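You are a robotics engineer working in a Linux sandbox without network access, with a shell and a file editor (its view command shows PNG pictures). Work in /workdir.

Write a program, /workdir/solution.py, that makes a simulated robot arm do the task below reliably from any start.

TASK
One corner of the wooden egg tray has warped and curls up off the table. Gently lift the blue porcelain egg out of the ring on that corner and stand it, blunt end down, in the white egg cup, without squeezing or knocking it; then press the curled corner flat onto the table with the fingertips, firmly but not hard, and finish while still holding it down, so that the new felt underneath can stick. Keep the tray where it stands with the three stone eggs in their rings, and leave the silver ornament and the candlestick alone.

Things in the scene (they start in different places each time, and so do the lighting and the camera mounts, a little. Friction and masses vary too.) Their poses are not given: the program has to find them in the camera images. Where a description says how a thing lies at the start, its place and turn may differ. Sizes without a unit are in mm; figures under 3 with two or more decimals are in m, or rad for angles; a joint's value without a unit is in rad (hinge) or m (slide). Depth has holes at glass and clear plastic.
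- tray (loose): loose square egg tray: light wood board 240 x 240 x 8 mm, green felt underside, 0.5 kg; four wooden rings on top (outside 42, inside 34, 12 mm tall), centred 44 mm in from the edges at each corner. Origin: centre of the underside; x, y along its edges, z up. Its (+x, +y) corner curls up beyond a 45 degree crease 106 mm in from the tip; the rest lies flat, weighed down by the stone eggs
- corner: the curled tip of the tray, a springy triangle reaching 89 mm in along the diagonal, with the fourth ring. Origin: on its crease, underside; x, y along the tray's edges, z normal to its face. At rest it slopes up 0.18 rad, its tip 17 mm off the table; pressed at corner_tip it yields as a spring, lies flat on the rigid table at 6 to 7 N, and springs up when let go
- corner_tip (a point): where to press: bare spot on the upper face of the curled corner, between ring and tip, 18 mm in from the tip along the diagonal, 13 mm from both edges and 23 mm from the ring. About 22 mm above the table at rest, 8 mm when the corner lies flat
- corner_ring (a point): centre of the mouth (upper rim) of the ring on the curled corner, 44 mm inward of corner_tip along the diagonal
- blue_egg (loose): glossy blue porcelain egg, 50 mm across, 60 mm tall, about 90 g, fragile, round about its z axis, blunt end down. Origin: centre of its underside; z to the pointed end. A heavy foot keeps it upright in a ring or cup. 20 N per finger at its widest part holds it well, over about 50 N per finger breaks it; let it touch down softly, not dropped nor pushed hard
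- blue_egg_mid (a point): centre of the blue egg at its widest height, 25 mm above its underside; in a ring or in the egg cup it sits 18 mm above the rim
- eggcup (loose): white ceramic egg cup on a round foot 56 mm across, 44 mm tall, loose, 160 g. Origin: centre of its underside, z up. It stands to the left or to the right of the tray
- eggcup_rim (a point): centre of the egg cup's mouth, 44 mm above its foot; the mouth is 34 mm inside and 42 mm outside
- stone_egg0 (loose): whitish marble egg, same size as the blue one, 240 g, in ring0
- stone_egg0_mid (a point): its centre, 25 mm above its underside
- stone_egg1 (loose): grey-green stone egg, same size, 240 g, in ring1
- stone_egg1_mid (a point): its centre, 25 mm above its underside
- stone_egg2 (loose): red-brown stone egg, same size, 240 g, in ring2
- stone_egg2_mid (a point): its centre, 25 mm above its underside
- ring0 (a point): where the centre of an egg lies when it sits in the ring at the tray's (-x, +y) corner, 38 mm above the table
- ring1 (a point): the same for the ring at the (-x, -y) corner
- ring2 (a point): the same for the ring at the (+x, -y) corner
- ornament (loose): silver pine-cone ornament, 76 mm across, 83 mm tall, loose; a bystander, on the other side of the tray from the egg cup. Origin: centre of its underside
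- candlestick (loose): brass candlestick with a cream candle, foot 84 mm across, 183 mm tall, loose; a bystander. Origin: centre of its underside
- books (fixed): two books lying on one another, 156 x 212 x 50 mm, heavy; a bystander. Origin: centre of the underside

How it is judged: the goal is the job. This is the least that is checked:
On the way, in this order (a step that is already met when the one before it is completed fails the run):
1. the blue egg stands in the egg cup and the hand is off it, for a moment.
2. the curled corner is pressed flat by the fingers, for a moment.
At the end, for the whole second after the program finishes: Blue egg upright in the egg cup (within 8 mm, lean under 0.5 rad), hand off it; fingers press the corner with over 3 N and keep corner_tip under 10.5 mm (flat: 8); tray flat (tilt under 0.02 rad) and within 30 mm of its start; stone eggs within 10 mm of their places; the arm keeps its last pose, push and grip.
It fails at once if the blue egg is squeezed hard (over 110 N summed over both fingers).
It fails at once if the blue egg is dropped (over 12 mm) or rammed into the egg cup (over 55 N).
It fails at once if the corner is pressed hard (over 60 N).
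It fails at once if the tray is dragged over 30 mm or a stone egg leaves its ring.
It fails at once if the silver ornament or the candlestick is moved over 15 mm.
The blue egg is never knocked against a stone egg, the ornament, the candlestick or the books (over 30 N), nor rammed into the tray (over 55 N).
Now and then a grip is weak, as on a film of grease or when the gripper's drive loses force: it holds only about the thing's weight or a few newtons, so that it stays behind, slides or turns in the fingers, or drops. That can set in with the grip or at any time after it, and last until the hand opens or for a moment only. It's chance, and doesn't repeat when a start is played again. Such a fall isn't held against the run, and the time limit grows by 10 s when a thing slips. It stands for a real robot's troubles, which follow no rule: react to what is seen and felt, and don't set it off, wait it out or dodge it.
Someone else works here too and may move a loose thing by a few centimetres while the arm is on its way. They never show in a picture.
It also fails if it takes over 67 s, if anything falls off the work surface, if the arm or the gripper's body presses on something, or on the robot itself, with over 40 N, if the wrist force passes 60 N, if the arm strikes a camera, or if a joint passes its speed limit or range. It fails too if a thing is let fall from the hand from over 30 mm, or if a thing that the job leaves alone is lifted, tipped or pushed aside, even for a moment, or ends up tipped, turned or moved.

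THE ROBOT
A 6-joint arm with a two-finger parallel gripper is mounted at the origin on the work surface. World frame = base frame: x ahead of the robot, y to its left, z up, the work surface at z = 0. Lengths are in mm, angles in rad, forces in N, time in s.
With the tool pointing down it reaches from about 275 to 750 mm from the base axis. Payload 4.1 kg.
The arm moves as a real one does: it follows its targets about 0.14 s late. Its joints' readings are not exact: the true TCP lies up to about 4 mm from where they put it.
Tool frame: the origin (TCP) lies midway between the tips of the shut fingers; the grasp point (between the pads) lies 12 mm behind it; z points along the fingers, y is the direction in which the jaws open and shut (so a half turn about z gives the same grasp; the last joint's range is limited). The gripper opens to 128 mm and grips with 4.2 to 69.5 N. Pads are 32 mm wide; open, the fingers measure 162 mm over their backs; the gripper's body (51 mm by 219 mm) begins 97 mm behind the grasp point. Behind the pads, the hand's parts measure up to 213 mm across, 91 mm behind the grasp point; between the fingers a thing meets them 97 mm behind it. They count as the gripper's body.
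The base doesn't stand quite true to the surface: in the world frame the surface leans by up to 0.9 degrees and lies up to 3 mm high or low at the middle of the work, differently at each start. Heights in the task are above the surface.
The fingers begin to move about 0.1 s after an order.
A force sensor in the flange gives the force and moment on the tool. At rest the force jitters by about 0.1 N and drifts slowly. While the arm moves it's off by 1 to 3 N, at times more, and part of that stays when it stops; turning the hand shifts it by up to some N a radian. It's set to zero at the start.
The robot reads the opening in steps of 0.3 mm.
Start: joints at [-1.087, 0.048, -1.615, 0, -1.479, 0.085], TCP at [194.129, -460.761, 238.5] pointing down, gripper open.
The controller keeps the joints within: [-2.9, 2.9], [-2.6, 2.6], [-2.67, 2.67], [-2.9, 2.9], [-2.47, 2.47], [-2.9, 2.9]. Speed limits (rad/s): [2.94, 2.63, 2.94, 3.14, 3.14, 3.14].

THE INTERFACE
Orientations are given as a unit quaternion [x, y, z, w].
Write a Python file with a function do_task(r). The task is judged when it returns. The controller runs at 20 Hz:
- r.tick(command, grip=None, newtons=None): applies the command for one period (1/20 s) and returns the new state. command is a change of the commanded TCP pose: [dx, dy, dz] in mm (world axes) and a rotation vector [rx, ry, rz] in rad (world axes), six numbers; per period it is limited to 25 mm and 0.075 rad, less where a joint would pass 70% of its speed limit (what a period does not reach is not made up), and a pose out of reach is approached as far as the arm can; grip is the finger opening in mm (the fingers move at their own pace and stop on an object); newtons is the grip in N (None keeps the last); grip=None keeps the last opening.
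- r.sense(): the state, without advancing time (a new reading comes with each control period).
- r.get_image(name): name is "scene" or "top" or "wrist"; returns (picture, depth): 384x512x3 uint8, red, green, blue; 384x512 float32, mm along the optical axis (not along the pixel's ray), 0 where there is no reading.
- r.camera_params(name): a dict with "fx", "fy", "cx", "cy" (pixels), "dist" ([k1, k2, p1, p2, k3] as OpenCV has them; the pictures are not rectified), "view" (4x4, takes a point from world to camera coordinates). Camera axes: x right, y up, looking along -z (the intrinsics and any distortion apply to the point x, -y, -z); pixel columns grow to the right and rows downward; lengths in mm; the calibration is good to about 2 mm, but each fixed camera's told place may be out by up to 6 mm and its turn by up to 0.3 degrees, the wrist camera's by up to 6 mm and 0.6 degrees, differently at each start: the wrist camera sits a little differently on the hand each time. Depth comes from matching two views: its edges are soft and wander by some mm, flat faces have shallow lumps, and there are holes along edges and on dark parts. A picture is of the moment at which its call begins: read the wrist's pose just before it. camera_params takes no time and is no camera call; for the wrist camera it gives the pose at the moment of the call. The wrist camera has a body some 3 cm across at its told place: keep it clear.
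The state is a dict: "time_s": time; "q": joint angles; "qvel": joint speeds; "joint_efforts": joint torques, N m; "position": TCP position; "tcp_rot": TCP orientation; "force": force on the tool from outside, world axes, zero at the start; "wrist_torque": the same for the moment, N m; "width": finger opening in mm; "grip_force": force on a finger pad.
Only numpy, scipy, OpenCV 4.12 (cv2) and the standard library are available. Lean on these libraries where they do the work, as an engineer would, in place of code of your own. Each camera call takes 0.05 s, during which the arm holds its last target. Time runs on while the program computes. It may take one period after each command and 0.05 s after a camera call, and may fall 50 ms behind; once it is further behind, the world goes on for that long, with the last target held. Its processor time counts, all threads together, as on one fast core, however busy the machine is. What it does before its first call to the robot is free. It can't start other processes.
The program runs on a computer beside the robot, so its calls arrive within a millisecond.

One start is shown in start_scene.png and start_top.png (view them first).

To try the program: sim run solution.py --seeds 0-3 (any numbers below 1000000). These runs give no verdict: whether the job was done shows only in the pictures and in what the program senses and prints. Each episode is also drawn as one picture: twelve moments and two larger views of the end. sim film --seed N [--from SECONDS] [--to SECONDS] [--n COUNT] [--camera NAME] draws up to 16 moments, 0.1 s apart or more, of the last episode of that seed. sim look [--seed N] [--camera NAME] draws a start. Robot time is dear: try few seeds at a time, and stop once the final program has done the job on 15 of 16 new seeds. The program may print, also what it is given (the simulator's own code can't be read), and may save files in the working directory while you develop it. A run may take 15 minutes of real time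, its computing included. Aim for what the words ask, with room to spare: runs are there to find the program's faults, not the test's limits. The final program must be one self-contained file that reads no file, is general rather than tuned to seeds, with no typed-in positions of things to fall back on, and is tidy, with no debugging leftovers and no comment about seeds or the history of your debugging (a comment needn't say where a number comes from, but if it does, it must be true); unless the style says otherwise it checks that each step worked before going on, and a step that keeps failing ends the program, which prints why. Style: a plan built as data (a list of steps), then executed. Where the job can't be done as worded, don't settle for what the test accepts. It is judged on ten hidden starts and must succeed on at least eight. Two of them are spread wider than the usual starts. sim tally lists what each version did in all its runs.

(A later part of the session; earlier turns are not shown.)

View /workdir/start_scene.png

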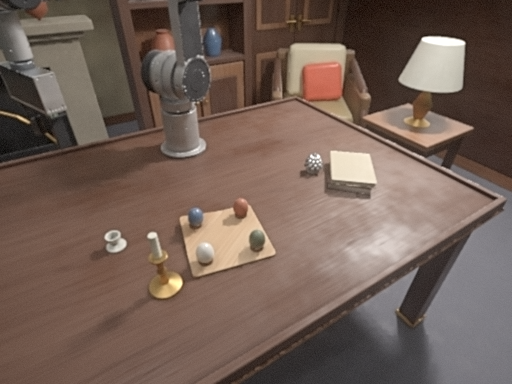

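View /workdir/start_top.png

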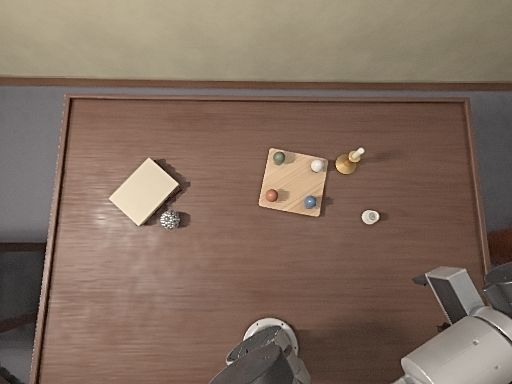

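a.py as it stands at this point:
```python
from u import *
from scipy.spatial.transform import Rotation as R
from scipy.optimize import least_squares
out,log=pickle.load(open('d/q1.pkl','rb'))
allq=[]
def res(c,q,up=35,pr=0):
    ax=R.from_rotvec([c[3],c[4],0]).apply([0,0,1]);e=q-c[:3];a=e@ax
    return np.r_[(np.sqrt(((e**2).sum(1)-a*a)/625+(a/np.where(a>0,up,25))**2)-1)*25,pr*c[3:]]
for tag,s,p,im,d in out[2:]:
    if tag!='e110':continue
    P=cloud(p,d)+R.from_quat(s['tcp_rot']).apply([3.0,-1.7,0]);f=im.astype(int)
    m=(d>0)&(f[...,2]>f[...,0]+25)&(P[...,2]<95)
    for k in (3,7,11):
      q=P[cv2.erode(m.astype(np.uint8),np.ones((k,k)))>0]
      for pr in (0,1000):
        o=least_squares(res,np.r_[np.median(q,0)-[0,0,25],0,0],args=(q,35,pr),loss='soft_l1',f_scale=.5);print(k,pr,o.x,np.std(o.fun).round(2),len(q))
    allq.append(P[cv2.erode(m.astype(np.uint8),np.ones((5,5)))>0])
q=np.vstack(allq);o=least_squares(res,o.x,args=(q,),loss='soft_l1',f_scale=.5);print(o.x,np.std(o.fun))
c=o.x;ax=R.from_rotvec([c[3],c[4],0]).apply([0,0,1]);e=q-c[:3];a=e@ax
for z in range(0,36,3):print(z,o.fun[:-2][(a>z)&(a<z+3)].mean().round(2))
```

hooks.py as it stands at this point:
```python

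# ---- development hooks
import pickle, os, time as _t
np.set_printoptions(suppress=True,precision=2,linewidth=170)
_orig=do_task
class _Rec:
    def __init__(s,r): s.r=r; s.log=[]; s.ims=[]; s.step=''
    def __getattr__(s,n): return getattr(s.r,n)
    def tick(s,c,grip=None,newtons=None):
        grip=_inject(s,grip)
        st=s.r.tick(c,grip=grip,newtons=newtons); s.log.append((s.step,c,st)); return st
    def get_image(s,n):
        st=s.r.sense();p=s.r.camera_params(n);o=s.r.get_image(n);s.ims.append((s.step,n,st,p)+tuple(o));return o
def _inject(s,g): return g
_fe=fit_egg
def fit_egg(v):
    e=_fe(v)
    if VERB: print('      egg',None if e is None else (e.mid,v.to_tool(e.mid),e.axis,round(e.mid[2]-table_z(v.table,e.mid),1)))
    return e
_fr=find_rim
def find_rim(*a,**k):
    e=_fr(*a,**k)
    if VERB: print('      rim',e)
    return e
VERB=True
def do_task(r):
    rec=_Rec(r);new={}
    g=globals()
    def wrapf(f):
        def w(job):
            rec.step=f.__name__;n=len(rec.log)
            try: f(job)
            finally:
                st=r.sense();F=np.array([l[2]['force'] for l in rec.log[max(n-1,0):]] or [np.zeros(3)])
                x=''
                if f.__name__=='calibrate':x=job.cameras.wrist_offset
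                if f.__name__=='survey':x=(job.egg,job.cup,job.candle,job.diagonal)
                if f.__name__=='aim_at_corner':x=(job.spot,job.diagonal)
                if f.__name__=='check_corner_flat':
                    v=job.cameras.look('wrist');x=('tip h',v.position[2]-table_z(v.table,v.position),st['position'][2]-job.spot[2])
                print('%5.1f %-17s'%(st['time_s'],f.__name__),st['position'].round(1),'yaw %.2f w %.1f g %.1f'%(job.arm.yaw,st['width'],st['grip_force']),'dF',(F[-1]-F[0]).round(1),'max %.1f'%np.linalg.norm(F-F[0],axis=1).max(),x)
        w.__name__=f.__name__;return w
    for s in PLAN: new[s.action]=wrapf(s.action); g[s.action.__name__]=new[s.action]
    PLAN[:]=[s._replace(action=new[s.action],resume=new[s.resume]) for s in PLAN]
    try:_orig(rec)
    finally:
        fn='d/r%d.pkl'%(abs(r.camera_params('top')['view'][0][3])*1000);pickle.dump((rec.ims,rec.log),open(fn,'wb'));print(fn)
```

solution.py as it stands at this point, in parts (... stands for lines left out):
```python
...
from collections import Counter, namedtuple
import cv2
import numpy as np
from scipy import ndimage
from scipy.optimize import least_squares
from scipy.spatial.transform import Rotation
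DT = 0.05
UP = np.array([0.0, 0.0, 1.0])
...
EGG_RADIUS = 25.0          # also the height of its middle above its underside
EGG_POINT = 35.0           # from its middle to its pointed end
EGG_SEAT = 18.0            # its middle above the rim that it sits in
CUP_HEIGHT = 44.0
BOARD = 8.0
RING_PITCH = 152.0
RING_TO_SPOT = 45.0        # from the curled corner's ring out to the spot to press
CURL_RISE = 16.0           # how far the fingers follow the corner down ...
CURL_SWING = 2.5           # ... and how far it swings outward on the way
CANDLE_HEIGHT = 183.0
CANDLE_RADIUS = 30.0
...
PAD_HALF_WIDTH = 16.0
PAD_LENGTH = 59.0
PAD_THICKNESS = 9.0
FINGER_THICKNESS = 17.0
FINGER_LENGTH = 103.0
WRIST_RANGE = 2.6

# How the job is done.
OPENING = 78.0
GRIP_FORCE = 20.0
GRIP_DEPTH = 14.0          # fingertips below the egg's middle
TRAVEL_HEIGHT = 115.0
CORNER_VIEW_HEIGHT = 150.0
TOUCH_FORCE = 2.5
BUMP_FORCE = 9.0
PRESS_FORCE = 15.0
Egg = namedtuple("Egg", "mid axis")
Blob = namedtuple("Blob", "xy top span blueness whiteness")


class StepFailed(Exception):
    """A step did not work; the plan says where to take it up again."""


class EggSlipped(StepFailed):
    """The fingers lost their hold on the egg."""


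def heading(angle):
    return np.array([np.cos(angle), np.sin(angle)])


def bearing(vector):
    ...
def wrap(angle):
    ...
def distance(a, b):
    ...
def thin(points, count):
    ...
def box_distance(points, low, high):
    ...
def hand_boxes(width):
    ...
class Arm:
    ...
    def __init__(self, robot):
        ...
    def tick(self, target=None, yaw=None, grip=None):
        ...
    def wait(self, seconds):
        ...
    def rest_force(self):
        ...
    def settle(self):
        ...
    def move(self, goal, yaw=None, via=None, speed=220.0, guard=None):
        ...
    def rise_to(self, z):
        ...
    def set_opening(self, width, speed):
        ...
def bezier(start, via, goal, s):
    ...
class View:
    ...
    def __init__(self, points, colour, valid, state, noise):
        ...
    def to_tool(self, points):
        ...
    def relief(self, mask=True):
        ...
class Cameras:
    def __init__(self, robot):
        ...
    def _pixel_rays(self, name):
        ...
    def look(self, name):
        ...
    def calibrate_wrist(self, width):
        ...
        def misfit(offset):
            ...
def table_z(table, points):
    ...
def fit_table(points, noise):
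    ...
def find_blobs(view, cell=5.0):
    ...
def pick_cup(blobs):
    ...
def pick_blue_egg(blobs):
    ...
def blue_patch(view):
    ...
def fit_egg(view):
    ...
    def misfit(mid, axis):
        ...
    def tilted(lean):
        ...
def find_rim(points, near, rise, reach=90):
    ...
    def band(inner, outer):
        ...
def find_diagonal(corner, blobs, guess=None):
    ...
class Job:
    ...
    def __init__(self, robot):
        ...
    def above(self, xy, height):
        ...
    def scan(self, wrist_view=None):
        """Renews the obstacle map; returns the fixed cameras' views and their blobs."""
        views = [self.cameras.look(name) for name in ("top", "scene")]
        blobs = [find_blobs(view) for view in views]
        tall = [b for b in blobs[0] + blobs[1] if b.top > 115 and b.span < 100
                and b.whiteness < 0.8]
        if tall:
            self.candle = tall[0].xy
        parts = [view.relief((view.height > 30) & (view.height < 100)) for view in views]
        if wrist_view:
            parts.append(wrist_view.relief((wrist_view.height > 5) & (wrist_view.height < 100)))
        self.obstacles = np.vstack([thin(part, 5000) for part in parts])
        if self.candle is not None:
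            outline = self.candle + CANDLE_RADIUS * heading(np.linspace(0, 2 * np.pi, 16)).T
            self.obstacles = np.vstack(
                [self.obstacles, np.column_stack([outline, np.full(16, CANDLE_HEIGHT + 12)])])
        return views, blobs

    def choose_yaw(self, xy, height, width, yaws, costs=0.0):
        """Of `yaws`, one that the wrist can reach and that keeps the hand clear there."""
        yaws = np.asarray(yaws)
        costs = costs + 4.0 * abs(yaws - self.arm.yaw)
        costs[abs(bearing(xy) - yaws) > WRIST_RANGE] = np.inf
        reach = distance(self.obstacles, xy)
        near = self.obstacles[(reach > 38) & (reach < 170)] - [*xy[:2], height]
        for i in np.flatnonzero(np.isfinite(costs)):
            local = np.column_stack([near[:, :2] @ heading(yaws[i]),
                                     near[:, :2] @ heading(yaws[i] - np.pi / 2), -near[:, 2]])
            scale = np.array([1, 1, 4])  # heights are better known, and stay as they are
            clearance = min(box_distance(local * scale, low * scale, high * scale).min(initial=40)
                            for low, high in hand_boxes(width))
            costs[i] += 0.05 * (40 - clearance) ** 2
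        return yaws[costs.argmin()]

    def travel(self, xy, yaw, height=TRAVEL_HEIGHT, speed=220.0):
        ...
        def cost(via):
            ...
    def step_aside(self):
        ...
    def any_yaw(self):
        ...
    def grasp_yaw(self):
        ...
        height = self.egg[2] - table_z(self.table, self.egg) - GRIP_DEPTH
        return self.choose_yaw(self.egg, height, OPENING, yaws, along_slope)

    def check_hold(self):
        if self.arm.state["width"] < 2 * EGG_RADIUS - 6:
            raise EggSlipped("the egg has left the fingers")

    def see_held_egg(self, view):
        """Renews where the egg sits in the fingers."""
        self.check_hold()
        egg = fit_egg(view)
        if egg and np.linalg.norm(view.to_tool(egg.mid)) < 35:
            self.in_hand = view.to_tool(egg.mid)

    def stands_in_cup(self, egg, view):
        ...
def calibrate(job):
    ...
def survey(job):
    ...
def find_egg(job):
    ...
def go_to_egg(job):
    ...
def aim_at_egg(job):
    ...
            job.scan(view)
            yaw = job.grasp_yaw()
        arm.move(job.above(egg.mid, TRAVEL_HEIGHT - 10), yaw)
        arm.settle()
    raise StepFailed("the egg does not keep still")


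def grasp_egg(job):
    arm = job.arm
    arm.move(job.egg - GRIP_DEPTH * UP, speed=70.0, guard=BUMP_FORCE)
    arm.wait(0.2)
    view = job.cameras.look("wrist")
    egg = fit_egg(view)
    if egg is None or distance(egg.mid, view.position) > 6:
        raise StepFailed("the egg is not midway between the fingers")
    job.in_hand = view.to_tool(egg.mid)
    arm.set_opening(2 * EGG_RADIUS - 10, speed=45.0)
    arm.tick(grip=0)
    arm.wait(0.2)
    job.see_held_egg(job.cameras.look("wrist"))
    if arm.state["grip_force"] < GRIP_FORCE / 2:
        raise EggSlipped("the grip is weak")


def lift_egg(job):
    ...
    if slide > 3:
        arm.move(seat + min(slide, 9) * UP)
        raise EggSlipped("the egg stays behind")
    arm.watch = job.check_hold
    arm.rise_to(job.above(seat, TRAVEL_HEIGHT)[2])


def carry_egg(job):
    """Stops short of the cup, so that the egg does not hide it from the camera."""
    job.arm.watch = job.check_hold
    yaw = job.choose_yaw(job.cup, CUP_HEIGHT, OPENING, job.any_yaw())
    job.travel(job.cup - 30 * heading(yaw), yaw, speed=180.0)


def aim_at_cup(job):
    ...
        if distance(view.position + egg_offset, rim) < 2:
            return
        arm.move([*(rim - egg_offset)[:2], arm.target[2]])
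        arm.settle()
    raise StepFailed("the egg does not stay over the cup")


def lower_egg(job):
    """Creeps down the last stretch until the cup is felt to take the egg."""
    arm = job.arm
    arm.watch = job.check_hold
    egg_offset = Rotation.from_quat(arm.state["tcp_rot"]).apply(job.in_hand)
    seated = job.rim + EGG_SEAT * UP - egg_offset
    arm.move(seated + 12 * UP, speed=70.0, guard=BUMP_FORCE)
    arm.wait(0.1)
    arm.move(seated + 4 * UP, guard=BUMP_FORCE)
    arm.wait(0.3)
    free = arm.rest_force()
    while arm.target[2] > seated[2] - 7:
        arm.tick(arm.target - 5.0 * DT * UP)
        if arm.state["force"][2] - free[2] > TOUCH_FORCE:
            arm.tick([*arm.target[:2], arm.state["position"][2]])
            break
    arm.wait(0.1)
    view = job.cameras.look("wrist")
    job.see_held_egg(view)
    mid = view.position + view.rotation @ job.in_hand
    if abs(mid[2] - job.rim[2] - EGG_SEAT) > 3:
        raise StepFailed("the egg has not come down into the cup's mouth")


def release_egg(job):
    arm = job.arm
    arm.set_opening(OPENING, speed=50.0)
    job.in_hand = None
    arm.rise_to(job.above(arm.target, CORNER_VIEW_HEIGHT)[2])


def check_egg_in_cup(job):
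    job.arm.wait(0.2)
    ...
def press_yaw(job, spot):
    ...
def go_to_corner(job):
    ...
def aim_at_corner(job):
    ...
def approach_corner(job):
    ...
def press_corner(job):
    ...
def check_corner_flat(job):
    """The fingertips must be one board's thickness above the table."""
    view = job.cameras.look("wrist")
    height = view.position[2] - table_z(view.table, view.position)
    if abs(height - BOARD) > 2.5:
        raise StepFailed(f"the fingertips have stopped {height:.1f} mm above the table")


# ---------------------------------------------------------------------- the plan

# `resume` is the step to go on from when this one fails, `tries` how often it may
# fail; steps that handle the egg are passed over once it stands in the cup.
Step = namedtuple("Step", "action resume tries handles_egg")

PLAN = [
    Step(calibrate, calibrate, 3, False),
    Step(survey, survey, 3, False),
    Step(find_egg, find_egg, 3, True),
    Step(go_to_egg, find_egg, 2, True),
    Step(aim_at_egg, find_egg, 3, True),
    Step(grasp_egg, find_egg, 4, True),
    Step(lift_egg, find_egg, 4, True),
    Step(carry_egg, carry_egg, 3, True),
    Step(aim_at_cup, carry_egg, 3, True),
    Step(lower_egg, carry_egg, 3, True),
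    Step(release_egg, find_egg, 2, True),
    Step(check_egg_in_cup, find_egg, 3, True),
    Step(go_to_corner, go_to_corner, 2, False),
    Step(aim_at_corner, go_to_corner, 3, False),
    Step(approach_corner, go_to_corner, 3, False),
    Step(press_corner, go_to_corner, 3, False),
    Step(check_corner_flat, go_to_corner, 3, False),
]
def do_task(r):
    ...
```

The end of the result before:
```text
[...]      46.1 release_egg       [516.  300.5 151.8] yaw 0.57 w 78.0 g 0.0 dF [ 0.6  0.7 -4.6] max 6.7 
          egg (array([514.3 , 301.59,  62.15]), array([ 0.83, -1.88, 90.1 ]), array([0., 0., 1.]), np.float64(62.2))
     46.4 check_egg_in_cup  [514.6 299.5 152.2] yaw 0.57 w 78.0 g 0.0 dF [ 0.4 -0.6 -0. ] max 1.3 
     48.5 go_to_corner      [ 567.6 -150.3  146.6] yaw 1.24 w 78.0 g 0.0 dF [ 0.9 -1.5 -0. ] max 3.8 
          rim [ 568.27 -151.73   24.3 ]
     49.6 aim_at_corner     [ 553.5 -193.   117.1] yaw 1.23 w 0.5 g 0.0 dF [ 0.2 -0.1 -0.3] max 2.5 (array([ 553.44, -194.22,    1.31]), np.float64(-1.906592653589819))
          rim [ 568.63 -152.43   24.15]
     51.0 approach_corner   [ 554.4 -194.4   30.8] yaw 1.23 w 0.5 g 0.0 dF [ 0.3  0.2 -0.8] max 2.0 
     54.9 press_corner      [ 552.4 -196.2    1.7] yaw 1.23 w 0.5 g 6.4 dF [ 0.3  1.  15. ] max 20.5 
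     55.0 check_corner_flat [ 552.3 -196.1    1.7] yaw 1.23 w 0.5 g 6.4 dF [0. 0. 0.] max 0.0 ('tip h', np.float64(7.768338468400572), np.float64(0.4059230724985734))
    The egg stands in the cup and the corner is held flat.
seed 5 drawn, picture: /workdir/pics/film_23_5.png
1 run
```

```bash
cd /workdir; wc -l solution.py; python3 -c "
import pickle
ims,log=pickle.load(open('d/r43977.pkl','rb'))
for l in log:
    s=l[2]
    if 5.7<s['time_s']<7.5 or 13.1<s['time_s']<14.4:print(l[0],round(s['time_s'],2),round(s['width'],1),round(s['grip_force'],1),s['force'].round(1))
"; rm d/r*.pkl
```

View /workdir/pics/film_23_5.png

```text
806 solution.py
grasp_egg 5.75 76.7 0.0 [-0.   1.8 -0.1]
grasp_egg 5.8 74.5 0.0 [-0.   1.5 -0. ]
grasp_egg 5.85 72.6 0.0 [-0.2  1.9  0.3]
grasp_egg 5.9 70.2 0.0 [0.1 1.5 0.3]
grasp_egg 5.95 68.0 0.0 [-0.3  1.7  0.1]
grasp_egg 6.0 65.9 0.0 [ 0.1  1.8 -0.1]
grasp_egg 6.05 63.7 0.0 [0.1 1.8 0.1]
grasp_egg 6.1 61.3 0.0 [-0.1  2.1 -0.1]
grasp_egg 6.15 59.1 0.0 [ 0.1  2.  -0.1]
grasp_egg 6.2 57.0 0.0 [0.2 1.9 0.3]
grasp_egg 6.25 54.5 0.0 [-0.1  1.5  0.1]
grasp_egg 6.3 52.4 0.9 [-1.8  1.5  0.7]
grasp_egg 6.35 50.2 0.8 [-1.9  1.1  0.7]
grasp_egg 6.4 49.1 20.0 [-0.5  0.8  1.9]
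grasp_egg 6.45 49.1 20.0 [-0.6  1.2  1.4]
grasp_egg 6.5 49.1 20.0 [-0.8  1.3  1.3]
grasp_egg 6.55 49.1 20.0 [-0.9  0.8  1.2]
grasp_egg 6.6 49.4 7.0 [-1.   1.5  1.1]
grasp_egg 6.65 49.7 5.6 [-0.9  1.3  1. ]
grasp_egg 6.7 49.7 5.5 [-1.   1.1  0.8]
grasp_egg 6.75 49.7 5.4 [-0.9  1.2  0.5]
grasp_egg 6.8 49.7 5.4 [-0.9  1.3  1. ]
grasp_egg 6.85 49.7 5.4 [-1.1  1.3  0.8]
grasp_egg 6.9 49.7 5.4 [-0.5  1.3  0.7]
grasp_egg 6.95 49.7 5.4 [-0.7  1.1  0.8]
grasp_egg 7.0 49.7 5.4 [-0.9  0.8  0.5]
find_egg 7.1 49.7 5.4 [-0.9  0.7  1.1]
find_egg 7.15 49.7 5.4 [-0.7  0.9  1.1]
find_egg 7.2 52.9 0.2 [-0.1  0.9  0.3]
find_egg 7.25 57.8 0.0 [0.1 1.2 0.4]
find_egg 7.3 63.2 0.0 [0.5 1.1 0.5]
find_egg 7.35 68.6 0.0 [0.1 1.1 0.5]
find_egg 7.4 74.2 0.0 [0.4 1.1 0.6]
find_egg 7.45 76.7 0.0 [-0.   0.9  0.4]
grasp_egg 13.15 70.2 0.0 [-0.4  1.5  0.4]
grasp_egg 13.2 68.0 0.0 [-0.1  1.6  0.8]
grasp_egg 13.25 65.9 0.0 [-0.2  1.8  0.8]
grasp_egg 13.3 63.7 0.0 [-0.3  1.6  0.9]
grasp_egg 13.35 61.3 0.0 [-0.2  1.4  0.7]
grasp_egg 13.4 59.1 0.0 [-0.2  1.4  0.8]
grasp_egg 13.45 57.0 0.0 [-0.   1.5  0.9]
grasp_egg 13.5 54.5 0.0 [-0.4  1.6  0.4]
grasp_egg 13.55 52.4 0.0 [-0.2  1.6  0.6]
grasp_egg 13.6 50.2 0.9 [-2.1  1.7  1.5]
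grasp_egg 13.65 49.1 20.0 [-0.8  1.4  1.9]
grasp_egg 13.7 49.1 20.0 [-1.3  1.7  1.8]
grasp_egg 13.75 49.1 20.0 [-1.   1.3  1.8]
grasp_egg 13.8 49.1 20.0 [-1.   1.7  2.1]
grasp_egg 13.85 49.1 20.0 [-1.2  1.6  1.8]
grasp_egg 13.9 49.1 20.0 [-1.1  1.7  2. ]
grasp_egg 13.95 49.1 20.0 [-1.2  1.8  2.1]
grasp_egg 14.0 49.1 20.0 [-1.1  1.7  2.1]
grasp_egg 14.05 49.1 20.0 [-1.   1.4  1.9]
grasp_egg 14.1 49.1 20.0 [-1.3  1.6  2. ]
grasp_egg 14.15 49.1 20.0 [-1.   1.4  2.2]
grasp_egg 14.2 49.1 20.0 [-1.1  0.9  2.5]
grasp_egg 14.25 49.1 20.0 [-0.7  1.4  2.2]
lift_egg 14.35 49.1 20.0 [-0.7  1.4  2.6]
```

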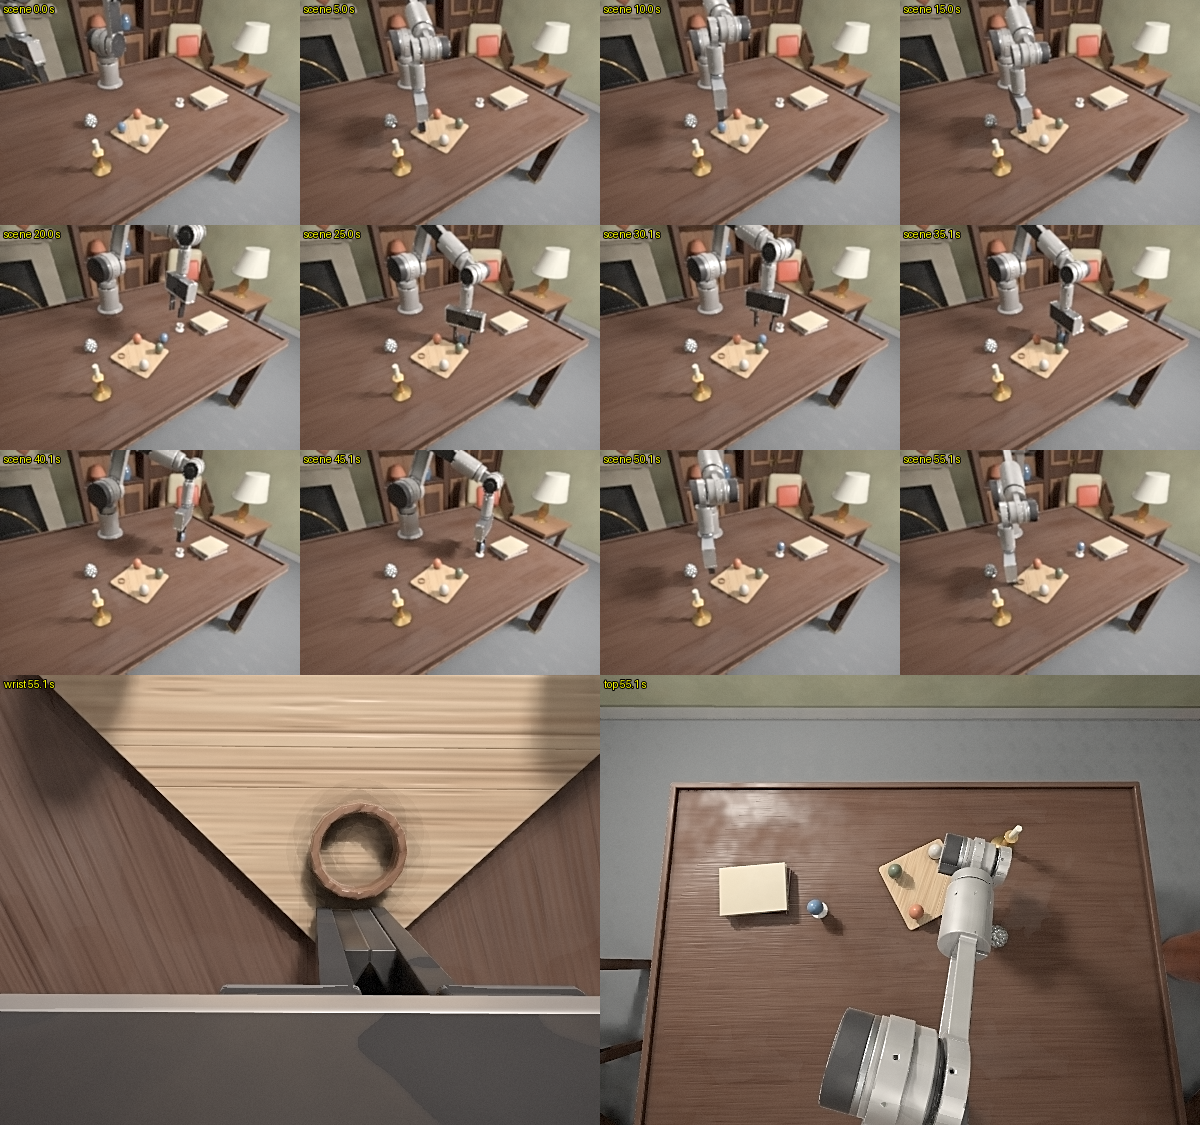

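```bash
cd /workdir; python3 - <<'E'
s=open('solution.py').read()
def rep(a,b):
    global s
    assert s.count(a)==1,a
    s=s.replace(a,b)
def between(a,b,new):
    global s
    i=s.index(a);j=s.index(b,i);s=s[:i]+new+s[j:]
s=s.replace('EggSlipped','EggLost')
rep('"""The fingers lost their hold on the egg."""','"""The egg is not in the fingers, and has to be looked for."""')
rep('OPENING = 78.0','OPENING = 72.0')
between('def grasp_egg','def carry_egg','''def reach_for_egg(job):
    job.arm.move(job.egg - GRIP_DEPTH * UP, speed=70.0, guard=BUMP_FORCE)
    job.arm.wait(0.2)


def grip_egg(job):
    """Centres the open fingers on the egg's widest part and closes them slowly."""
    arm = job.arm
    if arm.state["width"] < OPENING - 5:
        arm.set_opening(OPENING, speed=60.0)
    view = job.cameras.look("wrist")
    egg = fit_egg(view)
    if egg is None or distance(egg.mid, view.position) > 10:
        raise EggLost("the egg is not between the fingers")
    error = egg.mid - GRIP_DEPTH * UP - view.position
    if np.linalg.norm(error) > 2.5:
        arm.move(view.position + error, guard=BUMP_FORCE)
        arm.wait(0.2)
    job.in_hand = np.array([0.0, 0.0, -GRIP_DEPTH])
    arm.set_opening(2 * EGG_RADIUS - 10, speed=45.0)
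    arm.tick(grip=0)
    arm.wait(0.1)
    job.see_held_egg(job.cameras.look("wrist"))
    job.check_grip()


def try_grip(job):
    """Lifts a little, to see that the egg comes along; if not, sets it back."""
    arm = job.arm
    seat, gripped = arm.target, job.in_hand
    arm.move(seat + 9 * UP)
    arm.wait(0.2)
    job.see_held_egg(job.cameras.look("wrist"))
    slide = np.clip(job.in_hand[2] - gripped[2], 0, 9)
    try:
        if slide > 2:
            raise StepFailed("the egg slides in the fingers")
        job.check_grip()
    except StepFailed:
        arm.move(seat + (slide + 1) * UP, speed=10.0)
        arm.wait(0.1)
        raise


def lift_egg(job):
    job.arm.watch = job.check_hold
    job.arm.rise_to(job.above(job.arm.target, TRAVEL_HEIGHT)[2])


''')
rep('''    def see_held_egg(''','''    def check_grip(self):
        if self.arm.state["grip_force"] < GRIP_FORCE / 2:
            raise StepFailed("the grip is weak")

    def see_held_egg(''')
rep('''    Step(grasp_egg, find_egg, 4, True),
    Step(lift_egg, find_egg, 4, True),
''','''    Step(reach_for_egg, find_egg, 3, True),
    Step(grip_egg, grip_egg, 8, True),
    Step(try_grip, grip_egg, 6, True),
    Step(lift_egg, find_egg, 4, True),
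''')
rep('Step(carry_egg, carry_egg, 3','Step(carry_egg, carry_egg, 4')
rep('''        parts = [view.relief((view.height > 30) & (view.height < 100)) for view in views]
''','''        parts = []
        for view, seen in zip(views, blobs):
            part = view.relief((view.height > 30) & (view.height < 100))
            for target in filter(None, (pick_blue_egg(seen), pick_cup(seen))):
                part = part[distance(part, target.xy) > 36]
            parts.append(part)
''')
rep('(reach > 38)','(reach > 33)')
between('def lower_egg','def release_egg','''def lower_egg(job):
    """Creeps down the last stretch until the cup is felt to take the egg."""
    arm = job.arm
    arm.watch = job.check_hold

    def above_seat():
        """The move that would seat the egg, from a fresh look at it in the fingers."""
        view = job.cameras.look("wrist")
        job.see_held_egg(view)
        return view.position + view.rotation @ job.in_hand - job.rim - EGG_SEAT * UP

    arm.move(arm.target - (above_seat()[2] - 15) * UP, speed=70.0, guard=BUMP_FORCE)
    arm.wait(0.25)
    seated = arm.state["position"] - above_seat()
    arm.move(seated + 3 * UP, guard=BUMP_FORCE)
    arm.wait(0.2)
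    free = arm.rest_force()
    while arm.target[2] > seated[2] - 7:
        arm.tick(arm.target - 5.0 * DT * UP)
        if arm.state["force"][2] - free[2] > TOUCH_FORCE:
            arm.tick([*arm.target[:2], arm.state["position"][2]])
            break
    arm.wait(0.1)
    if abs(above_seat()[2]) > 3:
        raise StepFailed("the egg has not come down into the cup's mouth")


''')
rep('''    def above_seat():
        """The move that would seat the egg, from a fresh look at it in the fingers."""''','''    def above_seat():
        """Where the egg is relative to its seat, from a fresh look at it in the fingers."""''')
open('solution.py','w').write(s)
h=open('hooks.py').read()
h=h.replace("pickle.dump((rec.ims,rec.log)","pickle.dump((rec.ims[:1]+rec.ims[1:][-24:],rec.log)")
open('hooks.py','w').write(h)
E
python3 - <<'E'
import pickle,numpy as np
out,log=pickle.load(open('d/q1.pkl','rb'))
q=np.array([s['q'] for s in log]);p=np.array([s['position'] for s in log])
r=p[:,0]*np.cos(q[:,0])+p[:,1]*np.sin(q[:,0]);z=p[:,2]
a=q[:,1];b=q[:,1]-q[:,2];o=np.ones(len(a));Z=0*o
A=np.vstack([np.c_[np.sin(a),np.sin(b),o,Z],np.c_[np.cos(a),np.cos(b),Z,o]])
x,res,*_=np.linalg.lstsq(A,np.r_[r,z],rcond=None);print(x,np.sqrt(res/len(A)))
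for zz in (8,120,150,260):print(zz,x[2]+np.sqrt((x[0]+x[1])**2-(zz-x[3])**2))
E
cat solution.py hooks.py | sed 's/^VERB=True/VERB=False/' > dev.py; sim run dev.py --seeds 6-11 | cut -c1-175
```

```text
[ 3.62070541e+02  4.83024028e+02  2.87235518e-01 -7.89900178e+01] [1.01159905]
8 840.892711911848
120 821.6201783310702
150 813.7664312448045
260 774.412934586486
seed 6: ran (28.66 s, 0.11 s of it while the program computed)
  peaks (forces smoothed over 0.04 s; joint_speed as a share of its limit): {'wrist_N': 18.48, 'joint_speed': 0.63}
  printed:
      0.1 calibrate         [ 193.9 -460.3  237.8] yaw -1.17 w 128.5 g 0.0 dF [0. 0. 0.] max 0.0 [ 0.49 -2.32  3.04]
      0.2 survey            [ 193.9 -460.3  237.8] yaw -1.17 w 128.5 g 0.0 dF [0. 0. 0.] max 0.0 (None, array([369.31, 291.05]), array([ 704.86, -305.39]), np.float64(-1.46659
      0.7 find_egg          [ 193.9 -460.3  237.8] yaw -1.17 w 128.5 g 0.0 dF [ 0.2  0.1 -0.2] max 0.2 
      3.3 go_to_egg         [598.1 -54.  117.5] yaw -1.35 w 72.1 g 0.0 dF [ 0.8 -0.6  0.2] max 3.1 
      4.4 aim_at_egg        [598.2 -51.9 104.4] yaw -1.35 w 72.1 g 0.0 dF [-0.7  0.2  0.5] max 1.1 
      5.7 reach_for_egg     [599.2 -52.7  29.9] yaw -1.35 w 72.1 g 0.0 dF [ 0.5 -0.7  0.1] max 1.7 
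      7.0 grip_egg          [598.9 -52.9  29.7] yaw -1.35 w 49.1 g 20.0 dF [-1.1  0.3  0.4] max 2.0 
      7.8 try_grip          [599.5 -52.9  39.4] yaw -1.35 w 49.1 g 20.0 dF [ 1.   0.8 -1.7] max 2.2 
      8.7 lift_egg          [600.1 -52.9 115.4] yaw -1.35 w 49.1 g 20.0 dF [-0.1 -0.2  1.6] max 2.3 
     11.5 carry_egg         [363.6 319.9 118.6] yaw -1.35 w 49.1 g 20.0 dF [ 0.1 -0.5 -1.2] max 2.9 
     12.7 aim_at_cup        [373.5 287.6 118.6] yaw -1.35 w 49.1 g 20.0 dF [-0.4 -0.1  0.7] max 1.5 
     15.9 lower_egg         [372.8 288.6  52.2] yaw -1.35 w 49.1 g 20.0 dF [-0.4 -0.5  3.1] max 3.4 
     17.7 release_egg       [374.  289.8 152.7] yaw -1.35 w 72.1 g 0.0 dF [ 0.9  1.3 -3.5] max 4.9 
     18.0 check_egg_in_cup  [372.6 288.5 152.9] yaw -1.35 w 72.1 g 0.0 dF [-0.6 -0.2  0. ] max 0.9 
     20.4 go_to_corner      [597.6 -52.6 151.6] yaw 0.10 w 72.1 g 0.0 dF [-5.7 -0.8  0.1] max 5.9 
     21.5 aim_at_corner     [600.2 -97.4 121.6] yaw 0.06 w 0.5 g 0.0 dF [0.2 0.3 0.5] max 1.6 (array([600.51, -98.59,   7.39]), np.float64(-1.5065926535898284))
     22.9 approach_corner   [601.8 -98.7  37. ] yaw 0.06 w 0.5 g 0.0 dF [ 0.  -0.  -1.3] max 1.9 
     27.2 press_corner      [ 600.4 -101.8    6.9] yaw 0.06 w 0.5 g 7.1 dF [ 0.  -0.4 15.6] max 20.2 
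     27.3 check_corner_flat [ 600.4 -101.8    6.9] yaw 0.06 w 0.5 g 7.1 dF [0. 0. 0.] max 0.0 ('tip h', np.float64(7.295993981125794), np.float64(-0.4758127324194428))
    The egg stands in the cup and the corner is held flat.
    d/r21779.pkl
seed 7: ran (27.67 s, 0.12 s of it while the program computed)
  peaks (forces smoothed over 0.04 s; joint_speed as a share of its limit): {'wrist_N': 20.18, 'joint_speed': 0.48}
  printed:
      0.1 calibrate         [ 194.1 -460.7  238.5] yaw -1.17 w 128.5 g 0.0 dF [0. 0. 0.] max 0.0 [ 0.47  1.29 -0.08]
      0.2 survey            [ 194.1 -460.7  238.5] yaw -1.17 w 128.5 g 0.0 dF [0. 0. 0.] max 0.0 (None, array([439.22, 340.34]), array([ 631.91, -314.74]), np.float64(1.858407
      0.7 find_egg          [ 194.1 -460.7  238.5] yaw -1.17 w 128.5 g 0.0 dF [-0.2  0.1 -0.1] max 0.4 
      3.9 go_to_egg         [549.2 165.7 118.9] yaw -1.70 w 72.1 g 0.0 dF [-0.3 -1.8 -0.1] max 3.9 
      4.9 aim_at_egg        [552.4 163.6 108. ] yaw -1.35 w 72.1 g 0.0 dF [0.8 1.7 1.1] max 2.7 
      6.2 reach_for_egg     [553.  163.3  30.5] yaw -1.35 w 72.1 g 0.0 dF [-0.5 -0.1 -0.4] max 2.2 
      7.5 grip_egg          [552.7 163.2  30.3] yaw -1.35 w 49.1 g 20.0 dF [ 0.4 -0.3  0.4] max 1.0 
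      8.3 try_grip          [553.2 163.3  39.8] yaw -1.35 w 49.1 g 20.0 dF [-0.6 -0.7 -2.6] max 2.9 
      9.3 lift_egg          [553.9 163.6 116.9] yaw -1.35 w 49.1 g 20.0 dF [0.1 0.5 1.5] max 2.0 
     11.1 carry_egg         [410.7 348.6 118.6] yaw -0.30 w 49.1 g 20.0 dF [-1.1  2.3 -0.3] max 4.0 
     12.3 aim_at_cup        [440.9 338.  119.1] yaw -0.30 w 49.1 g 20.0 dF [-0.  -0.7 -0.4] max 1.8 
     15.5 lower_egg         [439.7 338.9  50.1] yaw -0.30 w 49.1 g 20.0 dF [ 0.9 -1.2  6.1] max 6.4 
     17.4 release_egg       [440.5 339.6 153. ] yaw -0.30 w 72.1 g 0.0 dF [-1.4  1.6 -4.5] max 7.4 
     17.6 check_egg_in_cup  [439.1 338.5 153.3] yaw -0.30 w 72.1 g 0.0 dF [ 0.6  0.2 -1.1] max 1.4 
     19.3 go_to_corner      [551.1 164.2 152.8] yaw 0.29 w 72.1 g 0.0 dF [-1.4 -0.6  0. ] max 2.8 
     20.4 aim_at_corner     [536.9 208.4 123.5] yaw 0.33 w 0.5 g 0.0 dF [-0.9  0.4 -0.1] max 2.3 (array([537.18, 209.89,   9.39]), np.float64(1.8984073464101008))
     21.8 approach_corner   [537.8 210.1  38.3] yaw 0.33 w 0.5 g 0.0 dF [ 0.2 -0.5  0.7] max 2.6 
     26.2 press_corner      [536.5 212.3   8.9] yaw 0.33 w 0.5 g 7.0 dF [ 0.9 -0.3 14.3] max 20.6 
     26.2 check_corner_flat [536.5 212.3   8.9] yaw 0.33 w 0.5 g 7.0 dF [0. 0. 0.] max 0.0 ('tip h', np.float64(7.245902836207412), np.float64(-0.49248060145626127))
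    The egg stands in the cup and the corner is held flat.
    d/r39365.pkl
seed 8: ran (30.8 s, 0.1 s of it while the program computed)
  peaks (forces smoothed over 0.04 s; joint_speed as a share of its limit): {'wrist_N': 19.58, 'joint_speed': 0.33}; upsets: ['eggcup was moved 16 mm at 10.7 s']
  printed:
      0.1 calibrate         [ 194.2 -460.7  238.5] yaw -1.17 w 128.5 g 0.0 dF [0. 0. 0.] max 0.0 [1.48 1.77 0.81]
      0.2 survey            [ 194.1 -460.7  238.5] yaw -1.17 w 128.5 g 0.0 dF [0. 0. 0.] max 0.0 (None, array([377.45, 279.72]), array([ 645.12, -377.82]), np.float64(-0.36659
      0.7 find_egg          [ 194.1 -460.7  238.5] yaw -1.17 w 128.5 g 0.0 dF [-0.1  0.5 -0.2] max 0.8 
      3.4 go_to_egg         [644.3 -70.9 118.6] yaw -0.47 w 72.1 g 0.0 dF [ 3.7 -0.6 -0. ] max 5.3 
      4.5 aim_at_egg        [644.4 -69.4 107.7] yaw -0.82 w 72.1 g 0.0 dF [-1.7  0.2  0.3] max 2.5 
      5.8 reach_for_egg     [644.6 -69.3  26.9] yaw -0.82 w 72.1 g 0.0 dF [-0.5 -0.7 -0. ] max 1.4 
      7.2 grip_egg          [644.3 -69.6  26.7] yaw -0.82 w 49.1 g 20.0 dF [-0.   0.2  0.1] max 1.1 
      8.0 try_grip          [644.7 -69.6  36.2] yaw -0.82 w 49.1 g 20.0 dF [ 0.1  0.2 -1.4] max 1.4 
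      8.9 lift_egg          [645.5 -69.6 116.3] yaw -0.82 w 49.1 g 20.0 dF [0.6 1.3 0.2] max 1.9 
     12.1 carry_egg         [357.2 301.3 118.9] yaw -0.82 w 49.1 g 20.0 dF [-0.4 -1.9 -0. ] max 2.7 
     14.1 aim_at_cup        [381.3 294.4 118.8] yaw -0.82 w 49.1 g 20.0 dF [-0.3  1.  -0.1] max 1.7 
     17.4 lower_egg         [382.2 294.2  46.9] yaw -0.82 w 49.1 g 20.0 dF [ 1.6 -0.7  5.7] max 6.1 
     19.3 release_egg       [383.3 295.2 152.9] yaw -0.82 w 72.1 g 0.0 dF [-1.   0.4 -3.7] max 5.8 
     19.6 check_egg_in_cup  [381.8 293.8 153. ] yaw -0.82 w 72.1 g 0.0 dF [-0.3  0.4 -0.8] max 0.9 
     22.2 go_to_corner      [647.  -70.4 152.5] yaw -1.94 w 72.1 g 0.0 dF [-4.6  3.5  0.2] max 6.1 
     23.3 aim_at_corner     [686.5 -85.5 121. ] yaw -1.92 w 0.5 g 0.0 dF [ 0.4  0.1 -0.8] max 1.4 (array([688.48, -85.88,   5.38]), np.float64(-0.3515926535898517))
     24.7 approach_corner   [689. -86.  34.] yaw -1.92 w 0.5 g 0.0 dF [ 0.4 -0.2  1.1] max 2.3 
     29.4 press_corner      [691.1 -86.9   4.2] yaw -1.92 w 0.5 g 7.4 dF [-0.4  0.3 14.5] max 19.8 
     29.4 check_corner_flat [691.1 -86.9   4.2] yaw -1.92 w 0.5 g 7.4 dF [0. 0. 0.] max 0.0 ('tip h', np.float64(7.27457504625943), np.float64(-1.1917402482954325))
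    The egg stands in the cup and the corner is held flat.
    d/r10008.pkl
seed 9: ran (28.6 s, 0.1 s of it while the program computed)
  peaks (forces smoothed over 0.04 s; joint_speed as a share of its limit): {'wrist_N': 20.85, 'joint_speed': 0.66}; upsets: ['eggcup was moved 22 mm at 10.3 s']
  printed:
      0.1 calibrate         [ 193.9 -460.3  237.8] yaw -1.17 w 128.5 g 0.0 dF [0. 0. 0.] max 0.0 [ 0.18 -2.92  0.33]
      0.2 survey            [ 193.9 -460.3  237.8] yaw -1.17 w 128.5 g 0.0 dF [0. 0. 0.] max 0.0 (None, array([541.74, 261.62]), array([ 740.39, -299.79]), np.float64(-2.66159
      0.7 find_egg          [ 193.9 -460.3  237.8] yaw -1.17 w 128.5 g 0.0 dF [ 0.1 -0.2  0.2] max 0.6 
      3.0 go_to_egg         [ 473.6 -182.3  117.7] yaw -2.57 w 72.1 g 0.0 dF [-3.2 -1.8 -0.4] max 4.5 
      4.2 aim_at_egg        [ 466.5 -187.8  107.8] yaw -2.22 w 72.1 g 0.0 dF [ 1.5  0.6 -0.4] max 1.7 
      5.5 reach_for_egg     [ 467.  -188.1   29.9] yaw -2.22 w 72.1 g 0.0 dF [-0.6 -1.   0. ] max 2.1 
      6.8 grip_egg          [ 466.8 -188.    29.6] yaw -2.22 w 49.1 g 20.0 dF [-0.8  0.4  0.4] max 2.3 
      7.6 try_grip          [ 467.2 -188.2   39.1] yaw -2.22 w 49.1 g 20.0 dF [ 0.4  0.2 -1.7] max 2.7 
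      8.6 lift_egg          [ 468.1 -188.4  116.6] yaw -2.22 w 49.1 g 20.0 dF [ 0.  -0.8  0.9] max 2.3 
     11.8 carry_egg         [555.5 287.4 114.8] yaw -2.04 w 49.1 g 20.0 dF [ 0.4  0.2 -0.8] max 2.7 
     13.2 aim_at_cup        [510.6 245.7 113.6] yaw -2.04 w 49.1 g 20.0 dF [0.1 0.1 0.5] max 2.4 
     16.2 lower_egg         [510.7 246.3  45.6] yaw -2.04 w 49.1 g 20.0 dF [-0.  -2.   5.8] max 6.2 
     18.1 release_egg       [511.7 247.  147.7] yaw -2.04 w 72.1 g 0.0 dF [-0.3  2.5 -5.1] max 6.5 
     18.4 check_egg_in_cup  [510.2 246.1 148.1] yaw -2.04 w 72.1 g 0.0 dF [ 0.5  0.  -0. ] max 0.6 
     20.5 go_to_corner      [ 474.1 -181.   151.4] yaw -1.09 w 72.1 g 0.0 dF [1.4 2.  0.3] max 3.3 
     21.6 aim_at_corner     [ 426.7 -207.8  122.5] yaw -1.12 w 0.5 g 0.0 dF [-0.  -0.1 -0.7] max 1.3 (array([ 425.47, -209.12,    8.27]), np.float64(-2.686592653589803))
     23.0 approach_corner   [ 426.4 -208.8   36.7] yaw -1.12 w 0.5 g 0.0 dF [-0.   0.1  0.8] max 2.6 
     27.1 press_corner      [ 423.2 -210.     7.8] yaw -1.12 w 0.5 g 7.6 dF [-0.4  0.4 14.9] max 21.0 
     27.2 check_corner_flat [ 423.2 -210.1    7.9] yaw -1.12 w 0.5 g 7.7 dF [0. 0. 0.] max 0.0 ('tip h', np.float64(7.1930961172857915), np.float64(-0.4050109621472968))
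    The egg stands in the cup and the corner is held flat.
    d/r52857.pkl
seed 10: ran (33.32 s, 0.12 s of it while the program computed)
  peaks (forces smoothed over 0.04 s; joint_speed as a share of its limit): {'wrist_N': 5.23, 'joint_speed': 0.41}
  printed:
      0.1 calibrate         [ 194.1 -460.7  238.3] yaw -1.17 w 128.5 g 0.0 dF [0. 0. 0.] max 0.0 [ 3.21  3.61 -4.41]
      0.2 survey            [ 194.1 -460.7  238.3] yaw -1.17 w 128.5 g 0.0 dF [0. 0. 0.] max 0.0 (None, array([427.27, 347.98]), array([ 699.93, -384.64]), np.float64(2.063407
      0.7 find_egg          [ 194.1 -460.7  238.3] yaw -1.17 w 128.5 g 0.0 dF [0.4 0.1 0.1] max 0.5 
      3.6 go_to_egg         [517.8 132.7 115.3] yaw -1.17 w 72.1 g 0.0 dF [0.1 0.  0.2] max 2.1 
      4.7 aim_at_egg        [518.7 132.5 104.6] yaw -0.82 w 72.1 g 0.0 dF [-0.9 -1.7 -0.3] max 2.0 
      6.0 reach_for_egg     [518.8 132.3  30.4] yaw -0.82 w 72.1 g 0.0 dF [ 0.6  1.3 -0.2] max 1.7 
      7.3 grip_egg          [518.5 132.3  30.2] yaw -0.82 w 49.1 g 20.0 dF [-1.  -0.6  1.1] max 2.3 
      8.1 try_grip          [519.  132.5  39.7] yaw -0.82 w 49.1 g 20.0 dF [ 0.   0.2 -1.7] max 2.4 
      9.1 lift_egg          [519.6 132.7 113.4] yaw -0.82 w 49.1 g 20.0 dF [ 1.  -0.2  0.3] max 2.1 
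     10.8 carry_egg         [406.9 369.2 118. ] yaw -0.82 w 49.1 g 20.0 dF [-0.1 -0.3 -0.1] max 3.0 
     11.9 aim_at_cup        [424.3 343.4 118.4] yaw -0.82 w 49.1 g 20.0 dF [-0.6  0.8 -0.5] max 1.7 
     15.2 lower_egg         [423.2 344.1  50.9] yaw -0.82 w 49.1 g 20.0 dF [ 1.  -1.3  5.7] max 6.0 
     17.1 release_egg       [423.9 345.1 151.8] yaw -0.82 w 72.1 g 0.0 dF [-0.7  0.7 -3.9] max 6.0 
     17.4 check_egg_in_cup  [422.7 343.9 152.1] yaw -0.82 w 72.1 g 0.0 dF [-0.1  0.4 -1. ] max 1.1 
     19.1 go_to_corner      [517.8 135.1 149.5] yaw -1.08 w 72.1 g 0.0 dF [-0.6  0.9  0.2] max 1.8 
     20.1 aim_at_corner     [495.8 174.2 120.9] yaw -1.07 w 0.5 g 0.0 dF [ 0.8 -0.3 -0.3] max 2.1 (array([495.52, 175.46,   9.61]), np.float64(2.0684073464100967))
     21.6 approach_corner   [496.1 175.6  38.6] yaw -1.07 w 0.5 g 0.0 dF [ 0.1 -0.6  0.2] max 2.6 
    21.6 s, approach_corner: the tray has been moved
     24.1 go_to_corner      [571.2 221.3 150.6] yaw -1.07 w 72.1 g 0.0 dF [-0.3 -0.1  0.4] max 2.4 
     25.4 aim_at_corner     [492.3 175.1 121.3] yaw -0.99 w 0.5 g 0.0 dF [-0.8 -0.1 -0.8] max 2.0 (array([492.05, 174.15,   8.86]), np.float64(2.1534073464100976))
     26.8 approach_corner   [492.7 174.4  37.9] yaw -0.99 w 0.5 g 0.0 dF [ 0.9 -0.1  0.7] max 3.1 
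    26.8 s, approach_corner: the tray has been moved
     29.4 go_to_corner      [570.5 222.1 150.6] yaw -0.99 w 72.1 g 0.0 dF [-0.1  0.  -0.4] max 2.5 
     30.6 aim_at_corner     [492.3 175.1 121.3] yaw -0.99 w 0.5 g 0.0 dF [-0.1  0.2 -0.6] max 2.1 (array([492.  , 174.14,   8.9 ]), np.float64(2.153407346410098))
     31.9 approach_corner   [492.6 174.4  38. ] yaw -0.99 w 0.5 g 0.0 dF [0.4 0.4 0.9] max 2.8 
    31.9 s, approach_corner: the tray has been moved
    Giving up: approach_corner keeps failing.
    d/r14021.pkl
seed 11: ran (29.56 s, 0.11 s of it while the program computed)
  peaks (forces smoothed over 0.04 s; joint_speed as a share of its limit): {'wrist_N': 21.13, 'joint_speed': 0.33}
  printed:
      0.1 calibrate         [ 193.9 -460.3  237.8] yaw -1.17 w 128.5 g 0.0 dF [0. 0. 0.] max 0.0 [ 4.78 -2.08 -3.28]
      0.2 survey            [ 193.9 -460.3  237.8] yaw -1.17 w 128.5 g 0.0 dF [0. 0. 0.] max 0.0 (None, array([380.82, 401.55]), array([ 644.45, -310.13]), np.float64(-1.12659
      0.7 find_egg          [ 193.9 -460.3  237.8] yaw -1.17 w 128.5 g 0.0 dF [-0.  -0.2 -0.2] max 0.5 
      3.2 go_to_egg         [610.6 -71.8 112.7] yaw -1.17 w 72.1 g 0.0 dF [-0.9 -0.2  0.1] max 2.9 
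      4.5 aim_at_egg        [615.  -72.3 100.3] yaw -1.17 w 72.1 g 0.0 dF [0.6 0.3 0.6] max 1.5 
      5.8 reach_for_egg     [615.1 -72.3  24.8] yaw -1.17 w 72.1 g 0.0 dF [ 0.4 -0.6  0.2] max 1.8 
      7.1 grip_egg          [614.8 -72.2  24.6] yaw -1.17 w 49.1 g 20.0 dF [-1.3 -0.   1.3] max 2.3 
      7.9 try_grip          [615.4 -72.2  34.2] yaw -1.17 w 49.1 g 20.0 dF [ 1.1  0.5 -3.5] max 3.7 
      8.8 lift_egg          [616.  -72.2 109. ] yaw -1.17 w 49.1 g 20.0 dF [-0.3 -0.3  1.8] max 2.0 
     12.8 carry_egg         [369.8 429.5 106.9] yaw -1.17 w 49.1 g 20.0 dF [ 0.2 -0.3 -1.6] max 2.4 
     13.9 aim_at_cup        [385.9 396.3 106.7] yaw -1.17 w 49.1 g 20.0 dF [-0.2  0.7  0.1] max 2.6 
     16.9 lower_egg         [385.6 397.8  40.5] yaw -1.17 w 49.1 g 20.0 dF [ 0.  -0.8  3.2] max 6.2 
     18.8 release_egg       [386.4 398.8 140.9] yaw -1.17 w 72.1 g 0.0 dF [ 0.   1.5 -0.6] max 4.2 
     19.0 check_egg_in_cup  [385.3 397.4 141.2] yaw -1.17 w 72.1 g 0.0 dF [ 0.2 -0.3 -1. ] max 1.4 
     21.6 go_to_corner      [611.6 -70.  145.7] yaw -2.70 w 72.1 g 0.0 dF [-2.   1.8 -0.5] max 3.4 
     22.6 aim_at_corner     [ 633.5 -114.8  114.3] yaw -2.69 w 0.5 g 0.0 dF [-0.1 -0.1 -0.2] max 2.4 (array([ 634.46, -114.98,    3.95]), np.float64(-1.1165926535898354))
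     24.0 approach_corner   [ 635.5 -116.    32.3] yaw -2.69 w 0.5 g 0.0 dF [-0.2  0.4  0.5] max 2.7 
     28.1 press_corner      [ 636.1 -118.2    3.8] yaw -2.69 w 0.5 g 7.5 dF [ 0.1  0.4 15.5] max 21.5 
     28.1 check_corner_flat [ 636.1 -118.2    3.8] yaw -2.69 w 0.5 g 7.5 dF [0. 0. 0.] max 0.0 ('tip h', np.float64(7.198723231927443), np.float64(-0.1196600646243593))
    The egg stands in the cup and the corner is held flat.
    d/r56390.pkl
seed 6 drawn, picture: /workdir/pics/film_29_6.png
seed 7 drawn, picture: /workdir/pics/film_29_7.png
seed 8 drawn, picture: /workdir/pics/film_29_8.png
seed 9 drawn, picture: /workdir/pics/film_29_9.png
seed 10 drawn, picture: /workdir/pics/film_29_10.png
seed 11 drawn, picture: /workdir/pics/film_29_11.png
6 run
```

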